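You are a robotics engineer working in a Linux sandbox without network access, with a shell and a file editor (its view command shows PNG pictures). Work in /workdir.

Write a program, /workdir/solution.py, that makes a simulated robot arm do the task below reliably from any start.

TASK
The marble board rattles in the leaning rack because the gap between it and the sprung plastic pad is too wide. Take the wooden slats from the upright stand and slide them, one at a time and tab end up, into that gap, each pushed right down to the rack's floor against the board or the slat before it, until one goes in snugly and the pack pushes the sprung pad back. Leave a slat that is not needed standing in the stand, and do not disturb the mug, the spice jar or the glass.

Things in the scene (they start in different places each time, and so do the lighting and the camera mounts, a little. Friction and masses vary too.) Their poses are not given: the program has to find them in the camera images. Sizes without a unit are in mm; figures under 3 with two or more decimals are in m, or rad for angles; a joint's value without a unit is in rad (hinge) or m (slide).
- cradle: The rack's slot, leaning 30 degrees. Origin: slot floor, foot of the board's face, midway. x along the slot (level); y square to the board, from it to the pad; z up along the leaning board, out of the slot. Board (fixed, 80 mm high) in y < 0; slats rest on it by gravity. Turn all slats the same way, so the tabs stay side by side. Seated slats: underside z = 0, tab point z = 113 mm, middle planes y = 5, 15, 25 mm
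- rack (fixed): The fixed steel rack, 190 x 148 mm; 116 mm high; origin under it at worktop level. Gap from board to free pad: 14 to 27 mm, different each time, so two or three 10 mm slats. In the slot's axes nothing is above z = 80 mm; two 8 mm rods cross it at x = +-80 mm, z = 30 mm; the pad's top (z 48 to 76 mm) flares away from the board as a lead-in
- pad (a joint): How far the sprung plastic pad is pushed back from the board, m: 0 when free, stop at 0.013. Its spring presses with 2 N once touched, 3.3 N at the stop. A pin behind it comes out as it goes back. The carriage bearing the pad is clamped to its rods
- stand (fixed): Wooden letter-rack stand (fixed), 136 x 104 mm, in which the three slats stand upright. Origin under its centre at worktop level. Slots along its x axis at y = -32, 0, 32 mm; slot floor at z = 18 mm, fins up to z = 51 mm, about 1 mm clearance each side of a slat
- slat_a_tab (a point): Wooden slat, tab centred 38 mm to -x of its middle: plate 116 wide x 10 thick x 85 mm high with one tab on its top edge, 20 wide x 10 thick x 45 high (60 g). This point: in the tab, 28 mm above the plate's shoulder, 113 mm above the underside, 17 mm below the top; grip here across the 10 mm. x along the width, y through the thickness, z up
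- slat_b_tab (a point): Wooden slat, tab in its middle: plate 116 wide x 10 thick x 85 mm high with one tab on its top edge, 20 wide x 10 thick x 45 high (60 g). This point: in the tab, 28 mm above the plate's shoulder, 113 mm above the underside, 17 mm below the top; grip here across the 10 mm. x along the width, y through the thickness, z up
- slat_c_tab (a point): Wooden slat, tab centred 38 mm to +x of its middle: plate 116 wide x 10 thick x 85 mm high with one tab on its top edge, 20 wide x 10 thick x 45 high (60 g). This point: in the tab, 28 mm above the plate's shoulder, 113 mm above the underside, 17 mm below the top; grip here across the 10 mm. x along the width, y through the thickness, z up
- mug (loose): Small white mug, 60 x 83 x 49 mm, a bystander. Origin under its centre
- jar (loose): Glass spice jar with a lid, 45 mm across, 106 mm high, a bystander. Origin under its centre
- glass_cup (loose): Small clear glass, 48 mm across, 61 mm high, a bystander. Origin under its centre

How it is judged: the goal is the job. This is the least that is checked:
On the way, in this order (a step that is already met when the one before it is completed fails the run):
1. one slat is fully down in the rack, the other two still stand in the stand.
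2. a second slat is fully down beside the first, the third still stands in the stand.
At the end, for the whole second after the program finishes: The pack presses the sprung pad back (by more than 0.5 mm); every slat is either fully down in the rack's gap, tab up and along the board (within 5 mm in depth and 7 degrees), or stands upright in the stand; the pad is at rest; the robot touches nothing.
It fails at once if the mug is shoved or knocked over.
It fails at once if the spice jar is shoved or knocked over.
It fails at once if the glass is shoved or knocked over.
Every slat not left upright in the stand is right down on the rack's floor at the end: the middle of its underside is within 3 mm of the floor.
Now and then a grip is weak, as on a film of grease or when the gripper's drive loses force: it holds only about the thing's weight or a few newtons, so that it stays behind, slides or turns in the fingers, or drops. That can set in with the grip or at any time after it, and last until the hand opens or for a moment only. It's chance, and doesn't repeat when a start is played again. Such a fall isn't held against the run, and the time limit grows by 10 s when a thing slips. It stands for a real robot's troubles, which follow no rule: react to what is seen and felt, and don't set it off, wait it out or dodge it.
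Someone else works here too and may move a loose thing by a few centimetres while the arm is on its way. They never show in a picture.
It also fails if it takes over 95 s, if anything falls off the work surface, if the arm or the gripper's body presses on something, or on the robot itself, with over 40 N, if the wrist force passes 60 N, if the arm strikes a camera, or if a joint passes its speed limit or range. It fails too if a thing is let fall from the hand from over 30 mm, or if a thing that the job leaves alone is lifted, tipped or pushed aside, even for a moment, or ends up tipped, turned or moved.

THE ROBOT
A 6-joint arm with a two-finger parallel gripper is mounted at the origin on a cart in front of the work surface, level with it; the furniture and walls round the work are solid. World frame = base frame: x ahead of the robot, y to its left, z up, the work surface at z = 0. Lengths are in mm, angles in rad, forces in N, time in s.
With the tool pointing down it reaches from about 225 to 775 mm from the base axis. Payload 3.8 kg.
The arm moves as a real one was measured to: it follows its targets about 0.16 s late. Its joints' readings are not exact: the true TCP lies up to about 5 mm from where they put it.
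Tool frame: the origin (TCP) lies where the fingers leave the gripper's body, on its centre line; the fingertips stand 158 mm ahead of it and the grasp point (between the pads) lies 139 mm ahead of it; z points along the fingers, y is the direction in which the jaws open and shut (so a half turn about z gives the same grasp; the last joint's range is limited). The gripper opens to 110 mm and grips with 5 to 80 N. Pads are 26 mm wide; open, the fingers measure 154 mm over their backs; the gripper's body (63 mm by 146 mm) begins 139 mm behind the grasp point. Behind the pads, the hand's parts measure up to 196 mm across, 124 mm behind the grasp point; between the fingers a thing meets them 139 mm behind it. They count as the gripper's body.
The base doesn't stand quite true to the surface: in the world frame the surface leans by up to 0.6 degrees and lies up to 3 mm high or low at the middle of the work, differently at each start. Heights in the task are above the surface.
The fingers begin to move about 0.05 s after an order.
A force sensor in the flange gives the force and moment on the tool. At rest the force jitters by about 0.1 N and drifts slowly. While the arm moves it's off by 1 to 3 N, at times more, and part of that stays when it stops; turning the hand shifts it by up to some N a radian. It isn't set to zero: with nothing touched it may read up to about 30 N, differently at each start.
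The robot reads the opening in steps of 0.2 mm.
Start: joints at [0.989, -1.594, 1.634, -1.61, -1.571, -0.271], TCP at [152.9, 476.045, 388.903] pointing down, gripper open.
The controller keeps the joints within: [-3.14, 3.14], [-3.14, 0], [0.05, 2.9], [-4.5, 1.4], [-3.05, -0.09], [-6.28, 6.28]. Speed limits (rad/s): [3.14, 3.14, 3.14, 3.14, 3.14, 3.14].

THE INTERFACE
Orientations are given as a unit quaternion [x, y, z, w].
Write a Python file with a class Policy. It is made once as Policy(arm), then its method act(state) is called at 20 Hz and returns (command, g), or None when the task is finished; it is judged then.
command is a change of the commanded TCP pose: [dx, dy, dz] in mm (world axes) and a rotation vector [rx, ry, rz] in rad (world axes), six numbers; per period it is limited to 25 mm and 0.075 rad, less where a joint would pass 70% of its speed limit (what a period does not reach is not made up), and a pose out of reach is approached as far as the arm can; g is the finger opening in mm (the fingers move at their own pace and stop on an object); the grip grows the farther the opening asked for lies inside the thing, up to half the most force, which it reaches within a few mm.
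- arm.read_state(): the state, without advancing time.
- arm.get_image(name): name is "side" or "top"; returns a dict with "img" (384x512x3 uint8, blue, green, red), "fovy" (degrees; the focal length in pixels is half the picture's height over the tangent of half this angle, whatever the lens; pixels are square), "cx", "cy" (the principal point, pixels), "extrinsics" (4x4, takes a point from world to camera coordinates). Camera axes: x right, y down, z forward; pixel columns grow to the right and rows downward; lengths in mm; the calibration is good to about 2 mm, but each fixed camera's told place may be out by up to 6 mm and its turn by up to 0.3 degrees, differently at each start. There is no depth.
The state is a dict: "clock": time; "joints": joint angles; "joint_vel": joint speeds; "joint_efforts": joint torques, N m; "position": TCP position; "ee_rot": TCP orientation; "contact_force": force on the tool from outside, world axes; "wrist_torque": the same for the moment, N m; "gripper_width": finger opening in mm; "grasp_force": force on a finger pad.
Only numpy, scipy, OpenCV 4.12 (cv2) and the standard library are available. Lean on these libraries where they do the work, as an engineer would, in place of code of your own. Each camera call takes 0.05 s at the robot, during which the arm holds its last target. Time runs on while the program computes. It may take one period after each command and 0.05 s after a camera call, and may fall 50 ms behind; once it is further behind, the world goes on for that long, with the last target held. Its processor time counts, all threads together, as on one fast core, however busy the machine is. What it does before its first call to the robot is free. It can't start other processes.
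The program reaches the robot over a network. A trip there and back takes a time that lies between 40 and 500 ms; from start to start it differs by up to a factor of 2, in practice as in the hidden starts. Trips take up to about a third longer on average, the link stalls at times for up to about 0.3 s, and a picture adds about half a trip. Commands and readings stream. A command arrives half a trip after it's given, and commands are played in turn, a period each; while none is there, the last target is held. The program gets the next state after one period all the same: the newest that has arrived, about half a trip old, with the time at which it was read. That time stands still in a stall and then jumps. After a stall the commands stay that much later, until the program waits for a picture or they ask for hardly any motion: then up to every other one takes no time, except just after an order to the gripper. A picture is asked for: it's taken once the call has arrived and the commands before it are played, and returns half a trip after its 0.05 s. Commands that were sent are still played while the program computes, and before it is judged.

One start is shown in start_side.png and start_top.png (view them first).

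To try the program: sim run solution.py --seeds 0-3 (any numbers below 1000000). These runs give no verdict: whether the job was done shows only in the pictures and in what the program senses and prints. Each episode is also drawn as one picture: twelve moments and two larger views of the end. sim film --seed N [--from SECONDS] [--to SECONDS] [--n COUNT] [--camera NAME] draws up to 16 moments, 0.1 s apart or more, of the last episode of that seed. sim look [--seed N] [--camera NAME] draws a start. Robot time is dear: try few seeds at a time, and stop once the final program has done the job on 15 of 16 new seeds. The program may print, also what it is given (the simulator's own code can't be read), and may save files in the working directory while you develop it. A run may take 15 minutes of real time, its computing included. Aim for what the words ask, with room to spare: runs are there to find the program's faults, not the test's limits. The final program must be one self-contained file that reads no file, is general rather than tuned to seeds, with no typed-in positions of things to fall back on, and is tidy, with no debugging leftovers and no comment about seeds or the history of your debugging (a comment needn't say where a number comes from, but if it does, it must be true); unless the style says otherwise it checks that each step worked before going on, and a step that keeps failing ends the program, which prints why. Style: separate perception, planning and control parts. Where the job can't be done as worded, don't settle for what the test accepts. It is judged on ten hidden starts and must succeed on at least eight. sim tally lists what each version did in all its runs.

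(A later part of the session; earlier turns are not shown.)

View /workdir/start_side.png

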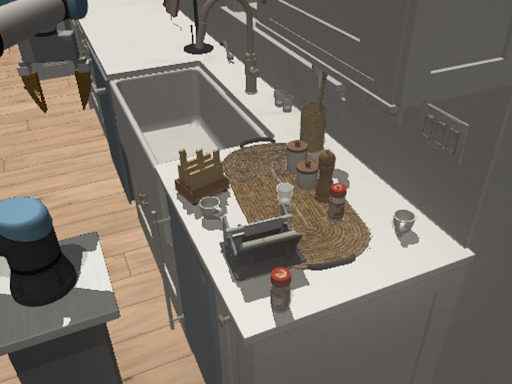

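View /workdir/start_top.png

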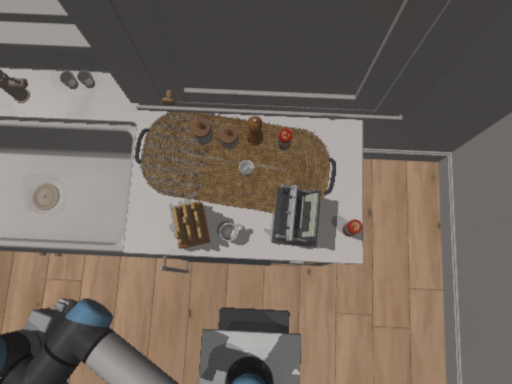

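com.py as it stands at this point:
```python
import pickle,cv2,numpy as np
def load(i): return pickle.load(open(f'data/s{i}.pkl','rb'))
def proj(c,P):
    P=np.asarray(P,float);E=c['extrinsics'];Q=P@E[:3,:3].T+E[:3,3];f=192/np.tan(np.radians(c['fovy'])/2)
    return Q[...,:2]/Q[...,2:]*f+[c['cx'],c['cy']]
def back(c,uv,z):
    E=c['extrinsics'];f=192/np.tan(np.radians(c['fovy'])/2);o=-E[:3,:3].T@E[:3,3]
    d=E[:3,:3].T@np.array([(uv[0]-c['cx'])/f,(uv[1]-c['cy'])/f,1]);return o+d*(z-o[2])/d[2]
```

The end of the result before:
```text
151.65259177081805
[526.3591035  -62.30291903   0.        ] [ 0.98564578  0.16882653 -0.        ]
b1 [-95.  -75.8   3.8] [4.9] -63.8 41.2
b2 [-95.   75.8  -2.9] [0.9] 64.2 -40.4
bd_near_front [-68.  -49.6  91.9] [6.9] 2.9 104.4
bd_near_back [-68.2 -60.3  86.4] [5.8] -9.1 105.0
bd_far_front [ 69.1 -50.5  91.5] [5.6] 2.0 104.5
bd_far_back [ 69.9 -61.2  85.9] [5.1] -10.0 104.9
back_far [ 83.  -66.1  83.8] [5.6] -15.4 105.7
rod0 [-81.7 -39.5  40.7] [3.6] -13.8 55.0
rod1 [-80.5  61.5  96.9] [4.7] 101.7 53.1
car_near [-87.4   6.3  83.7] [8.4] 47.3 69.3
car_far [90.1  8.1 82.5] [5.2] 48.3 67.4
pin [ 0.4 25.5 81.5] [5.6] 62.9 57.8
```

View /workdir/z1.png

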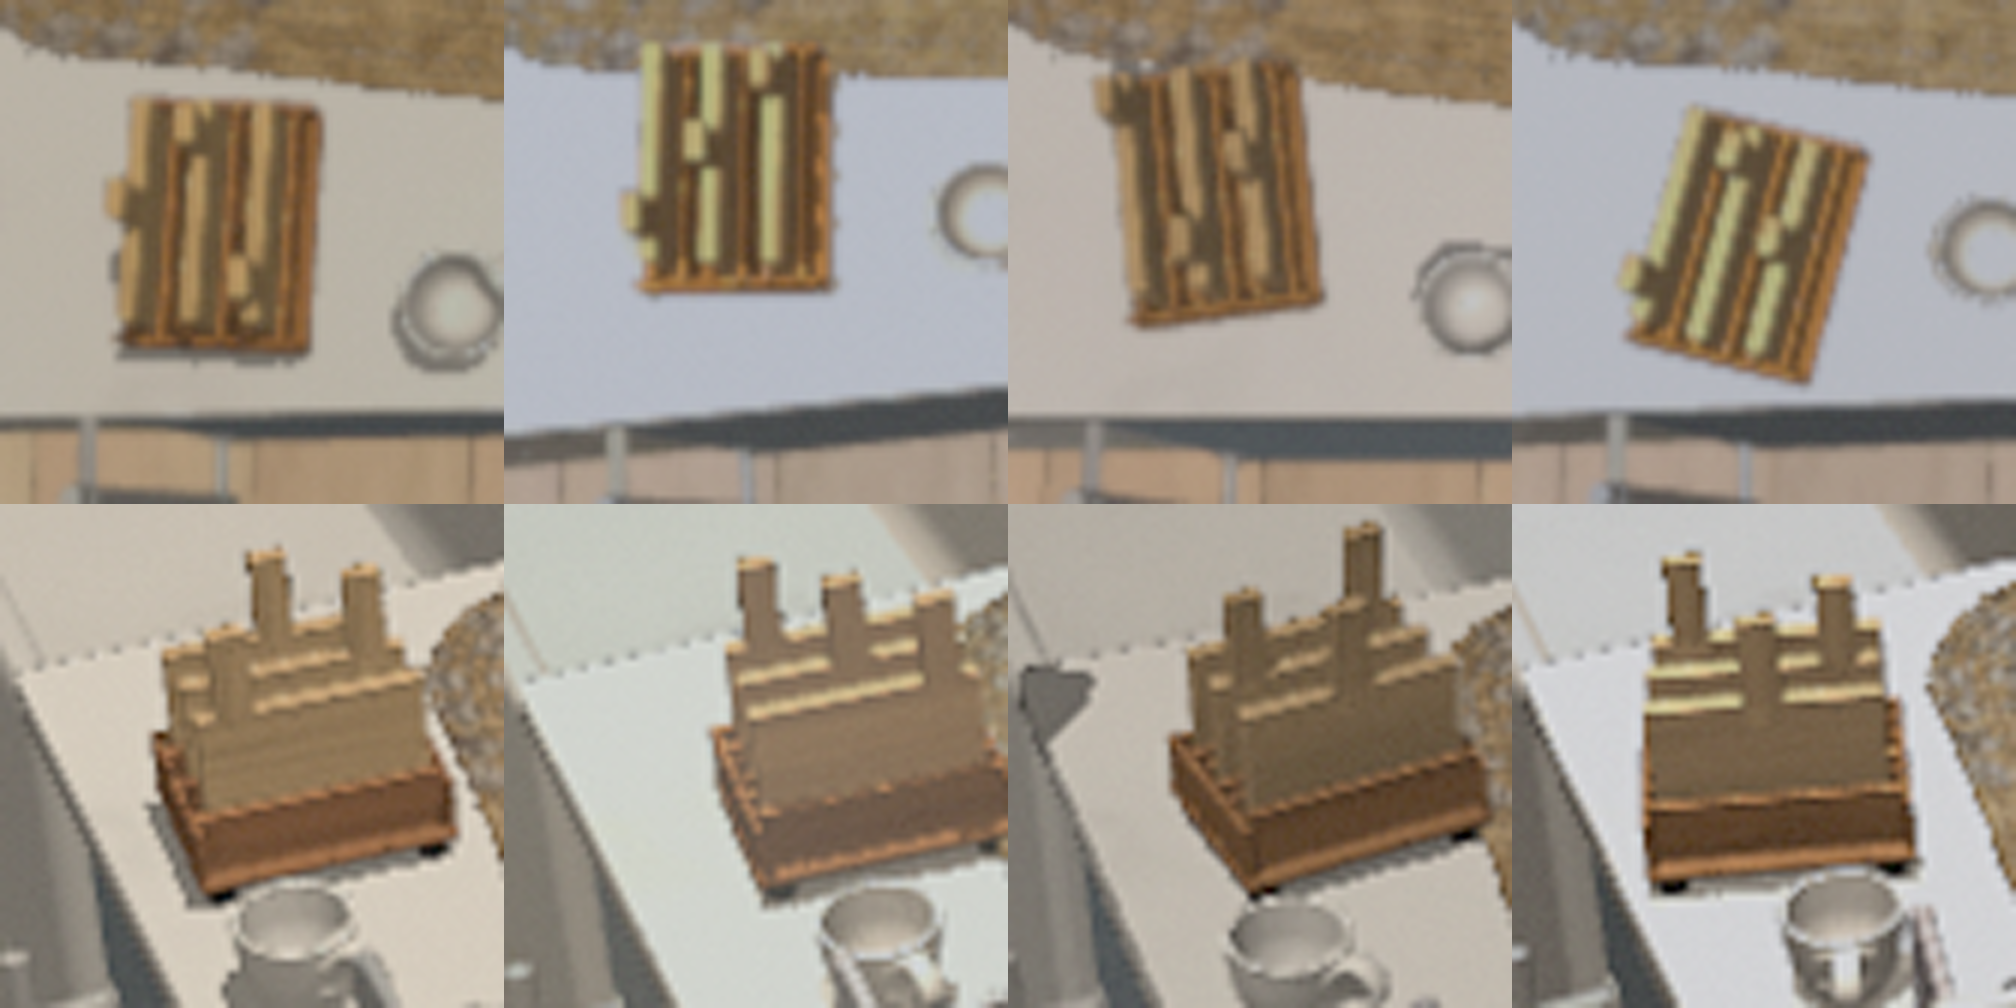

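```bash
cd /workdir; cat > vis.py <<'E'
import numpy as np, cv2
from scipy.spatial.transform import Rotation
def pose(p=(0,0,0),r=(0,0,0)):
    T=np.eye(4);T[:3,:3]=cv2.Rodrigues(np.asarray(r,float))[0];T[:3,3]=p;return T
def box(T,paint,x,y,z):
    lo,hi=np.array([x,y,z],float).T
    return (T,lo,hi,paint)
CORN=np.array([[i,j,k] for i in(0,1) for j in(0,1) for k in(0,1)],bool)
def corners(b):
    T,lo,hi,_=b;return np.where(CORN,hi,lo)@T[:3,:3].T+T[:3,3]
class View:
    def __init__(s,c):
        s.img=c['img'].astype(np.float32);s.E=np.array(c['extrinsics']);s.f=s.img.shape[0]/2/np.tan(np.radians(c['fovy'])/2);s.c=np.array([c['cx'],c['cy']])
        s.eye=-s.E[:3,:3].T@s.E[:3,3]
    def proj(s,P):
        Q=P@s.E[:3,:3].T+s.E[:3,3];return Q[...,:2]/Q[...,2:]*s.f+s.c
    def back(s,uv,z):
        d=np.r_[(np.asarray(uv)-s.c)/s.f,1]@s.E[:3,:3];return s.eye+d*(z-s.eye[2])/d[2]
SS=2;NL=6*24+1
class Patch:
    def __init__(s,v,boxes,m=6):
        s.v=v;uv=v.proj(np.vstack([corners(b) for b in boxes]));H,W=v.img.shape[:2]
        s.lo=np.clip(uv.min(0).astype(int)-m,0,[W-2,H-2]);s.hi=np.clip(uv.max(0).astype(int)+m+1,s.lo+2,[W,H])
        s.img=v.img[s.lo[1]:s.hi[1],s.lo[0]:s.hi[0]];s.w,s.h=s.hi-s.lo
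        g=np.mgrid[:s.h*SS,:s.w*SS][::-1]+np.random.default_rng(0).random((2,s.h*SS,s.w*SS))
        g=(g/SS-.5+(s.lo-v.c)[:,None,None])/v.f
        s.rays=np.einsum('ij,ihw->jhw',v.E[:3,:3],np.concatenate([g,np.ones_like(g[:1])])).astype(np.float32)
    def labels(s,boxes):
        L=np.zeros(s.rays.shape[1:],np.uint8);D=np.full(L.shape,np.inf,np.float32)
        for b in boxes:
            T,lo,hi,paint=b;uv=(s.v.proj(corners(b))-s.lo+.5)*SS
            u0,v0=np.maximum(uv.min(0),0).astype(int);u1,v1=np.maximum(uv.max(0)+1,0).astype(int)
            r=s.rays[:,v0:v1,u0:u1]
            if not r.size: continue
            o=(s.v.eye-T[:3,3])@T[:3,:3]
            inv=1/(T[:3,:3].T.astype(np.float32)@r.reshape(3,-1)+1e-9).reshape(r.shape)
            a=inv*(lo-o).astype(np.float32)[:,None,None];c=inv*(hi-o).astype(np.float32)[:,None,None]
            n=np.minimum(a,c);t=n.max(0);d=D[v0:v1,u0:u1]
            hit=(t<np.maximum(a,c).min(0))&(t<d)
            d[hit]=t[hit];l=L[v0:v1,u0:u1]
            for k in range(3): l[hit&(n[k]==t)]=1+6*paint+2*k+(o[k]>hi[k])
        return L
    def down(s,A): return cv2.GaussianBlur(cv2.resize(A,(int(s.w),int(s.h)),interpolation=cv2.INTER_AREA),(3,3),BLUR)
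    def up(s,A): return cv2.resize(A,None,fx=SS,fy=SS,interpolation=cv2.INTER_NEAREST)
    def draw(s,L):
        return s.down(np.where((L>0)[...,None],s.col[L],s.bg))
    def learn(s,L):
        cov=s.down((L>0).astype(np.float32));out=(cov<.02).astype(np.float32)
        s.bg=s.up(cv2.GaussianBlur(s.img*out[...,None],(0,0),1.5)/(cv2.GaussianBlur(out,(0,0),1.5)[...,None]+1e-6))
        s.mask=cv2.dilate((cov>.3).astype('u1'),np.ones((5,5)))>0
        s.bg=np.where(s.up(cv2.GaussianBlur(out,(0,0),1.5))[...,None]>1e-3,s.bg,s.up(s.img))
        l=L.ravel();n=np.bincount(l,minlength=NL)+1e-3
        s.col=np.zeros((NL,3),np.float32);r=s.img
        for it in range(3):
            R=s.up(r).reshape(-1,3)
            s.col+=np.stack([np.bincount(l,R[:,k],NL) for k in range(3)],1)/n[:,None]
            s.col[n<1]=s.img.mean((0,1))
            r=s.img-s.draw(L)
        return r
BLUR=.55
def fit(views,model,x,step,sigma=None,iters=6,x0=None,ret=False):
    x=np.array(x,float);step=np.array(step,float);x0=x.copy() if x0 is None else np.array(x0,float)
    pr=np.zeros(len(x)) if sigma is None else 1/np.array(sigma,float)**2
    P=[Patch(v,model(x,i),8) for i,v in enumerate(views)]
    for it in range(iters):
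        H=np.diag(pr+1e-6);g=pr*(x0-x);cost=[]
        for i,p in enumerate(P):
            L=p.labels(model(x,i));r=p.learn(L)[p.mask]
            J=[]
            for k in range(len(x)):
                e=np.eye(len(x))[k]*step[k]
                J.append((p.draw(p.labels(model(x+e,i)))-p.draw(p.labels(model(x-e,i))))[p.mask].ravel()/(2*step[k]))
            J=np.array(J);e2=(r**2).mean(1);w=np.repeat(1/(1+e2/15**2),3)/30**2
            H+=(J*w)@J.T;g+=(J*w)@r.ravel();cost.append(np.log1p(e2/15**2).mean())
        if ret=='H': return H,g,cost
        dx=np.linalg.solve(H,g);x+=dx*1.4
        if np.all(abs(dx)<.08*step):break
    return x,cost
def show(views,model,x,z=5):
    T=[]
    for i,v in enumerate(views):
        p=Patch(v,model(x,i));L=p.labels(model(x,i));r=p.learn(L)
        for A in(p.img,p.img-r,128+r*2):
            A=(255*(np.clip(A,0,255)/255)**.7).astype('u1');B=np.zeros((95,105,3),'u1');A=A[:95,:105];B[:A.shape[0],:A.shape[1]]=A;T.append(B)
    return cv2.resize(np.hstack(T),None,fx=z,fy=z,interpolation=cv2.INTER_CUBIC)
E
cat > mod.py <<'E'
from vis import *
RD=dict(y0=-12,z0=30,bz0=6,bz1=12,bw=69,bt=12,kw=86,kt=5,kh=76,ry0=-14,ry1=104,py=58,pz=105,cw=89,c0=22,c1=30,cz0=20,cz1=44,pw=50,fa=.45,fl=31,ft=3,pt=5,pz0=4,lw=70,l0=22,l1=30,lz0=6,lz1=22,fy=50,fw=70,foff=0)
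def rack(T,gap,d=RD,push=0):
    globals().update(d)
    S=T@pose((0,y0,z0),(np.pi/6,0,0));F=S@pose((0,gap+push,48),(-fa,0,0))
    B=[box(T,0,(-95,95),(-74,74),(bz0,bz1)),box(S,1,(-bw,bw),(-bt,0),(0,80)),box(S,2,(-kw,kw),(-bt-kt,-bt),(-12,kh)),
       box(S,3,(-cw,cw),(gap+c0,gap+c1),(cz0,cz1)),box(F,4,(-pw,pw),(0,ft),(0,fl)),box(S,5,(-pw,pw),(gap+push,gap+push+pt),(pz0,48)),
       box(S,8,(-fw,fw),(-bt,fy),(-5,0))]
    for x in(-80,80):
        B+=[box(S,6,(x-3.5,x+3.5),(ry0,ry1),(26.5,33.5)),box(T,7,(x-4,x+4),(py-4,py+4),(bz1,pz))]
    return B
SD=dict(z0=8,z1=18,ww=66,wi=61,wy=47,wz=51,f0=6,f1=10,g0=38,g1=43,sw=61)
def slat(T,tab,paint=3):
    return [box(T,paint,(-58,58),(-5,5),(0,85)),box(T,paint,(tab-10,tab+10),(-5,5),(85,130))]
def stand(T,d=SD):
    globals().update(d)
    B=[box(T,0,(-68,68),(-52,52),(z0,z1))]
    for s in(-1,1):
        B+=[box(T,1,sorted((s*wi,s*ww)),(-wy,wy),(z1,wz)),box(T,2,(-sw,sw),sorted((s*g0,s*g1)),(z1,51)),box(T,2,(-sw,sw),(s*16-f1/2,s*16+f1/2),(z1,51))]
    return B
E
cat > coarse.py <<'E'
from com import load
from mod import *
import itertools,pickle,time
def tm(v,boxes,cols,bg):
    p=Patch(v,boxes,3);L=p.labels(boxes);p.col=np.zeros((NL,3),np.float32)
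    for k,c in cols.items(): p.col[1+6*k:7+6*k]=c; p.col[1+6*k:6+6*k]*=.6
    p.bg=np.float32(bg)*np.ones(L.shape+(3,),np.float32)
    return p,p.draw(L)
RC={0:70,1:190,2:70,3:160,4:30,5:160,6:150,7:120,8:50}
SC={0:(30,60,110),1:(35,80,140),2:(35,80,140),3:(90,150,190)}
out={}
for i in range(16):
    d=load(i);V=[View(d['top']),View(d['side'])];v=V[0];res=[]
    for name in('rack','stand'):
        c=np.array([520,-60,0.]) if name=='rack' else np.array([460,200,0.])
        for rnd in range(2):
            best=(-1,)
            for a in np.radians(np.arange(-21,22,3)):
                T=pose(c,(0,0,a))
                B=rack(T,20) if name=='rack' else stand(T)+sum([slat(T@pose((0,y,18)),0)[:1] for y in(-32,0,32)],[])
                p,t=tm(v,B,RC if name=='rack' else SC,(130,145,155))
                u0,v0=p.lo-40;m=cv2.matchTemplate(v.img[v0:p.hi[1]+40,u0:p.hi[0]+40],t,cv2.TM_CCOEFF_NORMED);_,s,_,l=cv2.minMaxLoc(m)
                if s>best[0]:
                    q=v.back(v.proj(c+[0,0,40])+np.array(l)-40,40);q[2]=0;best=(s,q,a)
            c=best[1]
        res.append(np.r_[c[:2],best[2]]);print(i,name,round(best[0],2),c.round(),np.degrees(best[2]).round(),end=' ')
    print();out[i]=res
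pickle.dump(out,open('coarse.pkl','wb'))
E
OMP_NUM_THREADS=1 python3 coarse.py
cat > f1.py <<'E'
from com import load
from mod import *
import pickle,time
C=pickle.load(open('coarse.pkl','rb'));T=[]
for i in(1,8,14,5):
    d=load(i);V=[View(d['top']),View(d['side'])]
    m=lambda x,k:rack(pose((x[3*k],x[3*k+1],0),(0,0,x[2])),x[5])
    c=C[i][0];t=time.time()
    x,co=fit(V,m,[*c,*c[:2],20],[1.5,1.5,.02,1.5,1.5,1.5],iters=12);print(x.round(2),co,time.time()-t)
    T.append(show(V,m,x,3))
cv2.imwrite('z1.png',np.vstack(T))
E
OMP_NUM_THREADS=1 python3 f1.py
```

View /workdir/z1.png

```text
0 rack 0.56 [ 540. -110.    0.] -9.0 0 stand 0.74 [516. 257.   0.] 9.0 
1 rack 0.66 [520. -60.   0.] 9.0 1 stand 0.78 [477. 233.   0.] -3.0 
2 rack 0.52 [ 519. -107.    0.] -9.0 2 stand 0.71 [505. 247.   0.] -15.0 
3 rack 0.58 [ 499. -116.    0.] 3.0 3 stand 0.85 [473. 220.   0.] -12.0 
4 rack 0.6 [547. -92.   0.] -9.0 4 stand 0.73 [494. 224.   0.] -12.0 
5 rack 0.64 [543. -78.   0.] -6.0 5 stand 0.86 [471. 223.   0.] -15.0 
6 rack 0.5 [ 531. -107.    0.] -3.0 6 stand 0.65 [520. 237.   0.] -6.0 
7 rack 0.65 [536. -70.   0.] -6.0 7 stand 0.85 [483. 255.   0.] 12.0 
8 rack 0.53 [513. -63.   0.] 6.0 8 stand 0.72 [515. 223.   0.] -3.0 
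9 rack 0.61 [ 554. -105.    0.] 9.0 9 stand 0.74 [512. 259.   0.] 15.0 
10 rack 0.63 [ 556. -112.    0.] -6.0 10 stand 0.72 [497. 213.   0.] 12.0 
11 rack 0.45 [497. -89.   0.] -9.0 11 stand 0.78 [466. 255.   0.] -12.0 
12 rack 0.61 [513. -63.   0.] -6.0 12 stand 0.78 [486. 218.   0.] -12.0 
13 rack 0.51 [553. -71.   0.] -6.0 13 stand 0.84 [478. 259.   0.] -18.0 
14 rack 0.57 [543. -96.   0.] 9.0 14 stand 0.72 [499. 241.   0.] 9.0 
15 rack 0.58 [537. -72.   0.] -9.0 15 stand 0.7 [495. 213.   0.] -6.0 
[ 5.2005e+02 -5.9720e+01  1.8000e-01  5.2159e+02 -6.4610e+01  1.8180e+01] [np.float32(0.32092577), np.float32(0.87320673)] 1.225433588027954
[ 5.1339e+02 -6.7800e+01  1.1000e-01  5.1510e+02 -6.8690e+01  2.5520e+01] [np.float32(0.35419947), np.float32(0.3563928)] 1.008070707321167
[ 5.4249e+02 -9.9980e+01  1.5000e-01  5.4120e+02 -1.0414e+02  2.9460e+01] [np.float32(0.31277585), np.float32(0.42987475)] 1.1572067737579346
[ 5.4322e+02 -7.7600e+01 -8.0000e-02  5.4167e+02 -7.8600e+01  1.8060e+01] [np.float32(0.3219967), np.float32(0.7344977)] 0.6949355602264404
```

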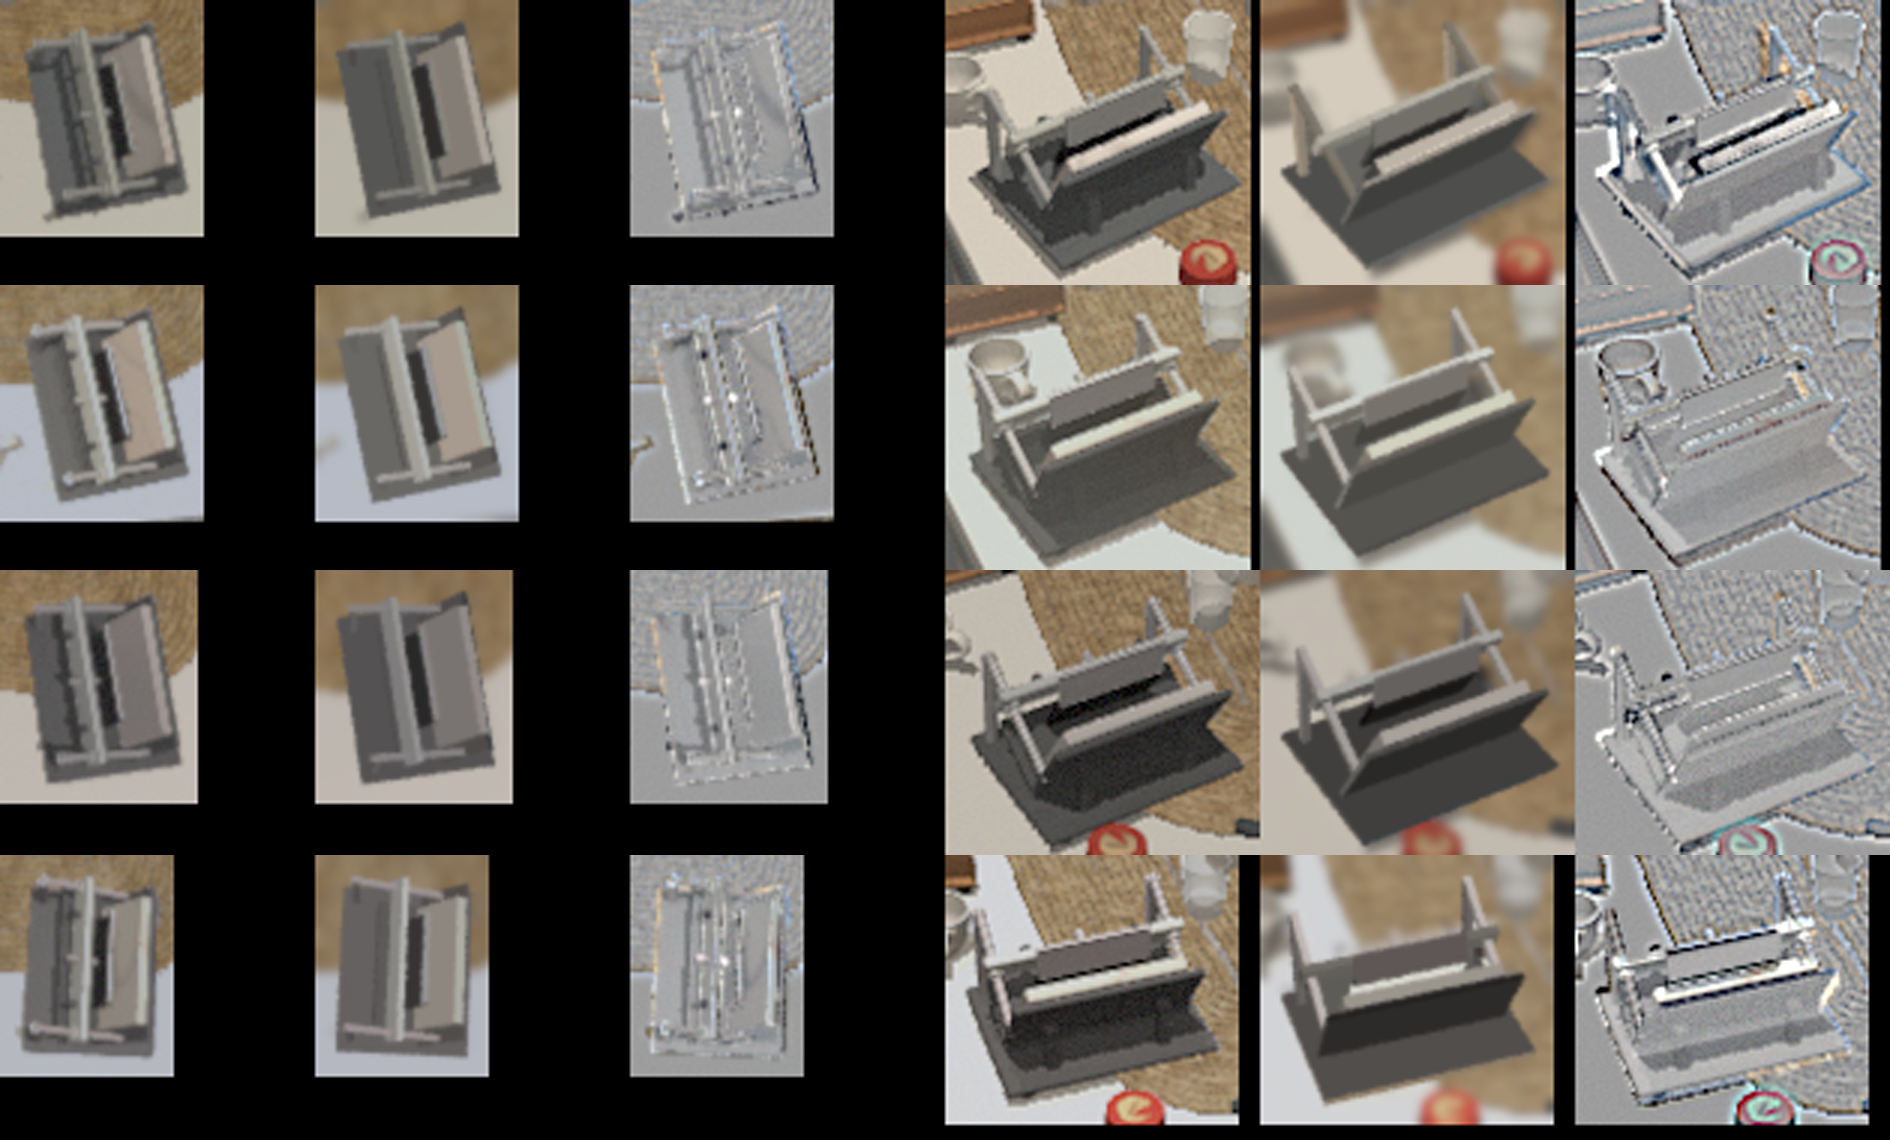

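```bash
cd /workdir; cat > bundle.py <<'E'
import os;os.environ['OMP_NUM_THREADS']='1';os.environ['OPENBLAS_NUM_THREADS']='1'
from com import load
from mod import *
import vis,pickle,itertools,sys
from multiprocessing import Pool
cv2.setNumThreads(0);np.set_printoptions(suppress=True,linewidth=170,precision=2)
C=pickle.load(open('coarse.pkl','rb'));VV=[[View(d['top']),View(d['side'])] for d in map(load,range(16))]
W=sys.argv[1];D=dict(RD if W=='rack' else SD)
keys=[k for k in D if k not in('foff','lw','l0','l1','lz0','lz1','f0','sw')]
def model(x,k,D,order):
    T=pose((x[3*k],x[3*k+1],0),(0,0,x[2]))
    if W=='rack': return rack(T,x[5],D)
    return stand(T,D)+sum([slat(T@pose((x[5+j],32*(j-1),18)),order[j]) for j in range(3)],[])
st=[1.5,1.5,.02,1.5,1.5]+([1.5] if W=='rack' else [1.5]*3)
def cost(v,B,p):
    r=p.learn(p.labels(B));return np.log1p((r**2).mean(2)/15**2).sum()
def init(i):
    V=VV[i];c=C[i][W!='rack'];x=np.r_[c,c[:2],[21] if W=='rack' else [0,0,0]];order=None
    P=[Patch(v,model(x,0,D,(-38,0,38)),10) for v in V]
    O=list(itertools.permutations((-38,0,38)))
    if W!='rack': order=min(O,key=lambda o:sum(cost(V[k],model(x,k,D,o),P[k]) for k in(0,1)))
    x,_=fit(V[:1],lambda x,k:model(x,k,D,order),x,st,iters=10);x[3:5]=x[:2]
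    x=min([x+np.r_[0,0,0,a,b,np.zeros(len(x)-5)] for a in range(-9,10,3) for b in range(-18,19,3)],key=lambda x:cost(V[1],model(x,1,D,order),P[1]))
    if W!='rack': order=min(O,key=lambda o:sum(cost(V[k],model(x,k,D,o),P[k]) for k in(0,1)))
    x,co=fit(V,lambda x,k:model(x,k,D,order),x,st,iters=10);return x,order
def lin(a):
    i,x,order,D=a;n=len(x)
    return fit(VV[i],lambda z,k:model(z[:n],k,{**D,**dict(zip(keys,z[n:]))},order),np.r_[x,[D[k] for k in keys]],st+[.04 if k=='fa' else 1.2 for k in keys],ret='H')
with Pool(4) as pool:
  for rnd in range(2):
    X,O=map(list,zip(*Pool(4).map(init,range(16))));n=len(X[0])
    for it in range(10):
        R=pool.map(lin,[(i,X[i],O[i],D) for i in range(16)]);N=16*n+len(keys);H=np.zeros((N,N));g=np.zeros(N)
        for i,(h,gg,c) in enumerate(R):
            ix=np.r_[i*n+np.arange(n),16*n+np.arange(len(keys))];H[np.ix_(ix,ix)]+=h;g[ix]+=gg
            for a in(0,1):
                e=np.zeros(N);e[i*n+a]=1;e[i*n+3+a]=-1;H+=np.outer(e,e)*.3;g-=e*.3*(X[i][a]-X[i][3+a])
            if W=='rack': H[i*n+5,i*n+5]+=.1;g[i*n+5]+=.1*(20.5-X[i][5])
        H+=np.eye(N)*.3;dx=np.linalg.solve(H,g)*1.4
        for i in range(16): X[i]=X[i]+dx[i*n:i*n+n]
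        for k,v in zip(keys,dx[16*n:]): D[k]+=v
        print(np.mean([r[2] for r in R],0).round(4).tolist())
    print({k:round(float(v),2) for k,v in D.items()})
for i in range(16): print(i,X[i],X[i][3:5]-X[i][:2],O[i],np.array(R[i][2]))
pickle.dump((X,O,D),open(W+'.pkl','wb'))
cv2.imwrite(W+'.png',np.vstack([show(VV[i],lambda x,k:model(x,k,D,O[i]),X[i],3) for i in(1,8,14,5,2)]))
E
time python3 bundle.py rack;python3 bundle.py stand
```

View /workdir/rack.png

View /workdir/stand.png

```text
[0.3458999991416931, 0.4611999988555908]
[0.30979999899864197, 0.42809998989105225]
[0.2858999967575073, 0.41850000619888306]
[0.271699994802475, 0.4138000011444092]
[0.2621999979019165, 0.41359999775886536]
[0.25780001282691956, 0.41440001130104065]
[0.2538999915122986, 0.41600000858306885]
[0.25209999084472656, 0.41609999537467957]
[0.2502000033855438, 0.4189999997615814]
[0.24789999425411224, 0.4185999929904938]
{'y0': -8.45, 'z0': 32.2, 'bz0': 4.98, 'bz1': 10.45, 'bw': 69.14, 'bt': 11.53, 'kw': 82.29, 'kt': 7.87, 'kh': 79.82, 'ry0': -12.99, 'ry1': 96.4, 'py': 61.75, 'pz': 107.19, 'cw': 89.41, 'c0': 23.42, 'c1': 32.41, 'cz0': 18.63, 'cz1': 44.2, 'pw': 50.52, 'fa': 0.46, 'fl': 33.91, 'ft': 2.66, 'pt': 4.73, 'pz0': 7.03, 'lw': 70.0, 'l0': 22.0, 'l1': 30.0, 'lz0': 6.0, 'lz1': 22.0, 'fy': 49.23, 'fw': 71.47, 'foff': 0.0}
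[0.29280000925064087, 0.4571000039577484]
[0.2904999852180481, 0.4542999863624573]
[0.28790000081062317, 0.4519999921321869]
[0.28610000014305115, 0.45010000467300415]
[0.2856000065803528, 0.44690001010894775]
[0.28349998593330383, 0.44600000977516174]
[0.28200000524520874, 0.4458000063896179]
[0.2808000147342682, 0.4440000057220459]
[0.27970001101493835, 0.4442000091075897]
[0.2786000072956085, 0.44369998574256897]
{'y0': -7.99, 'z0': 33.46, 'bz0': 1.02, 'bz1': 10.91, 'bw': 69.1, 'bt': 11.69, 'kw': 81.81, 'kt': 7.83, 'kh': 80.9, 'ry0': -12.79, 'ry1': 93.89, 'py': 61.93, 'pz': 108.52, 'cw': 89.12, 'c0': 23.45, 'c1': 32.36, 'cz0': 18.28, 'cz1': 44.18, 'pw': 50.19, 'fa': 0.4, 'fl': 35.99, 'ft': 3.41, 'pt': 8.64, 'pz0': 8.59, 'lw': 70.0, 'l0': 22.0, 'l1': 30.0, 'lz0': 6.0, 'lz1': 22.0, 'fy': 48.92, 'fw': 72.92, 'foff': 0.0}
0 [ 538.71 -115.66   -0.2   532.15 -112.91   19.04] [-6.56  2.75] None [0.25 0.38]
1 [520.52 -62.67   0.17 527.34 -75.1   16.91] [  6.82 -12.44] None [0.27 0.48]
2 [ 517.23 -111.65   -0.16  515.33 -106.07   20.38] [-1.9   5.58] None [0.42 0.39]
3 [ 499.9  -121.29    0.04  499.91 -124.37   23.46] [ 0.01 -3.08] None [0.17 0.51]
4 [547.15 -97.33  -0.17 551.39 -98.28  27.23] [ 4.24 -0.95] None [0.4  0.43]
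5 [542.89 -79.47  -0.09 542.22 -77.53  26.67] [-0.66  1.93] None [0.38 0.64]
6 [ 529.85 -112.46   -0.05  535.2  -101.05   26.27] [ 5.36 11.41] None [0.18 0.37]
7 [535.78 -73.74  -0.11 529.82 -69.97  18.  ] [-5.96  3.77] None [0.2  0.51]
8 [513.51 -70.01   0.11 514.67 -76.19  23.26] [ 1.17 -6.19] None [0.22 0.29]
9 [ 553.03 -110.64    0.11  541.54 -109.44   28.35] [-11.49   1.2 ] None [0.44 0.63]
10 [ 554.36 -115.72   -0.15  553.61 -108.2    26.69] [-0.76  7.52] None [0.29 0.48]
11 [ 496.34 -100.46   -0.18  505.7   -95.17   25.96] [9.36 5.29] None [0.45 0.22]
12 [511.38 -66.31  -0.13 505.1  -65.3   17.92] [-6.27  1.02] None [0.24 0.49]
13 [552.76 -74.81  -0.1  545.9  -74.59  25.72] [-6.86  0.22] None [0.15 0.47]
14 [ 542.54 -101.13    0.15  540.58 -110.76   26.79] [-1.96 -9.64] None [0.19 0.4 ]
15 [537.22 -75.77  -0.18 533.78 -84.24  21.38] [-3.44 -8.47] None [0.2  0.41]
[0.2556999921798706, 0.36629998683929443]
[0.2524999976158142, 0.361299991607666]
[0.24709999561309814, 0.35910001397132874]
[0.2287999987602234, 0.35740000009536743]
[0.22360000014305115, 0.3553999960422516]
[0.22280000150203705, 0.35350000858306885]
[0.22269999980926514, 0.3522999882698059]
[0.22310000658035278, 0.35089999437332153]
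[0.2223999947309494, 0.3499999940395355]
[0.2224999964237213, 0.3490999937057495]
{'z0': 3.6, 'z1': 18.38, 'ww': 66.59, 'wi': 61.44, 'wy': 48.54, 'wz': 47.38, 'f0': 6.0, 'f1': 21.9, 'g0': 36.52, 'g1': 43.0, 'sw': 61.0}
[0.22200000286102295, 0.3490000069141388]
[0.22269999980926514, 0.34940001368522644]
[0.22310000658035278, 0.3488999903202057]
[0.22339999675750732, 0.34850001335144043]
[0.22310000658035278, 0.34869998693466187]
[0.22349999845027924, 0.34869998693466187]
[0.22349999845027924, 0.34860000014305115]
[0.2232999950647354, 0.34850001335144043]
[0.2231999933719635, 0.3483999967575073]
[0.2231999933719635, 0.3481999933719635]
{'z0': 3.16, 'z1': 18.4, 'ww': 66.63, 'wi': 61.39, 'wy': 48.33, 'wz': 47.21, 'f0': 6.0, 'f1': 21.86, 'g0': 36.46, 'g1': 43.02, 'sw': 61.0}
0 [515.08 255.04   0.13 507.27 257.53   1.09  -1.55   2.05] [-7.81  2.48] (-38, 0, 38) [0.23 0.33]
1 [478.09 232.2   -0.06 483.95 216.76   2.83   2.4    1.54] [  5.86 -15.45] (-38, 38, 0) [0.28 0.42]
2 [504.22 245.19  -0.27 502.58 254.89  -0.82  -1.83  -0.41] [-1.64  9.7 ] (0, -38, 38) [0.21 0.33]
3 [471.17 220.02  -0.2  471.21 210.44  -0.58  -0.23   0.37] [ 0.04 -9.58] (38, -38, 0) [0.19 0.34]
4 [493.92 223.43  -0.2  495.68 222.94   3.02   1.13   2.94] [ 1.76 -0.49] (0, 38, -38) [0.28 0.32]
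5 [469.25 221.22  -0.27 468.13 229.04  -1.21  -0.79   1.65] [-1.12  7.82] (0, 38, -38) [0.24 0.4 ]
6 [517.45 236.77  -0.11 525.1  247.25   3.68   3.33   3.53] [ 7.65 10.48] (0, 38, -38) [0.21 0.36]
7 [483.87 252.42   0.19 478.41 257.42   0.42  -0.89   0.76] [-5.46  5.  ] (0, -38, 38) [0.2  0.47]
8 [513.09 221.18  -0.09 513.11 210.37  -0.95  -0.84   1.58] [  0.02 -10.8 ] (38, 0, -38) [0.27 0.3 ]
9 [509.88 256.01   0.25 496.48 255.84  -0.69  -0.23   3.88] [-13.4   -0.17] (-38, 0, 38) [0.33 0.39]
10 [495.1  210.49   0.2  494.03 222.11   1.03   0.45   1.65] [-1.07 11.62] (38, -38, 0) [0.16 0.24]
11 [465.78 253.95  -0.22 473.02 255.87   1.98   0.09  -1.81] [7.24 1.92] (-38, 0, 38) [0.19 0.23]
12 [485.94 217.57  -0.23 477.47 213.63   0.32  -0.91  -1.34] [-8.47 -3.94] (0, -38, 38) [0.24 0.47]
13 [475.98 259.    -0.3  469.27 259.38   1.79   1.88   1.63] [-6.71  0.38] (-38, 0, 38) [0.11 0.34]
14 [498.3  239.37   0.14 495.53 224.34  -0.94  -2.19  -0.4 ] [ -2.78 -15.04] (0, -38, 38) [0.19 0.29]
15 [495.58 211.11  -0.1  493.49 202.12   0.44   1.92  -1.51] [-2.09 -8.99] (0, -38, 38) [0.23 0.36]

real	0m52.702s
user	3m12.936s
sys	0m2.222s
```

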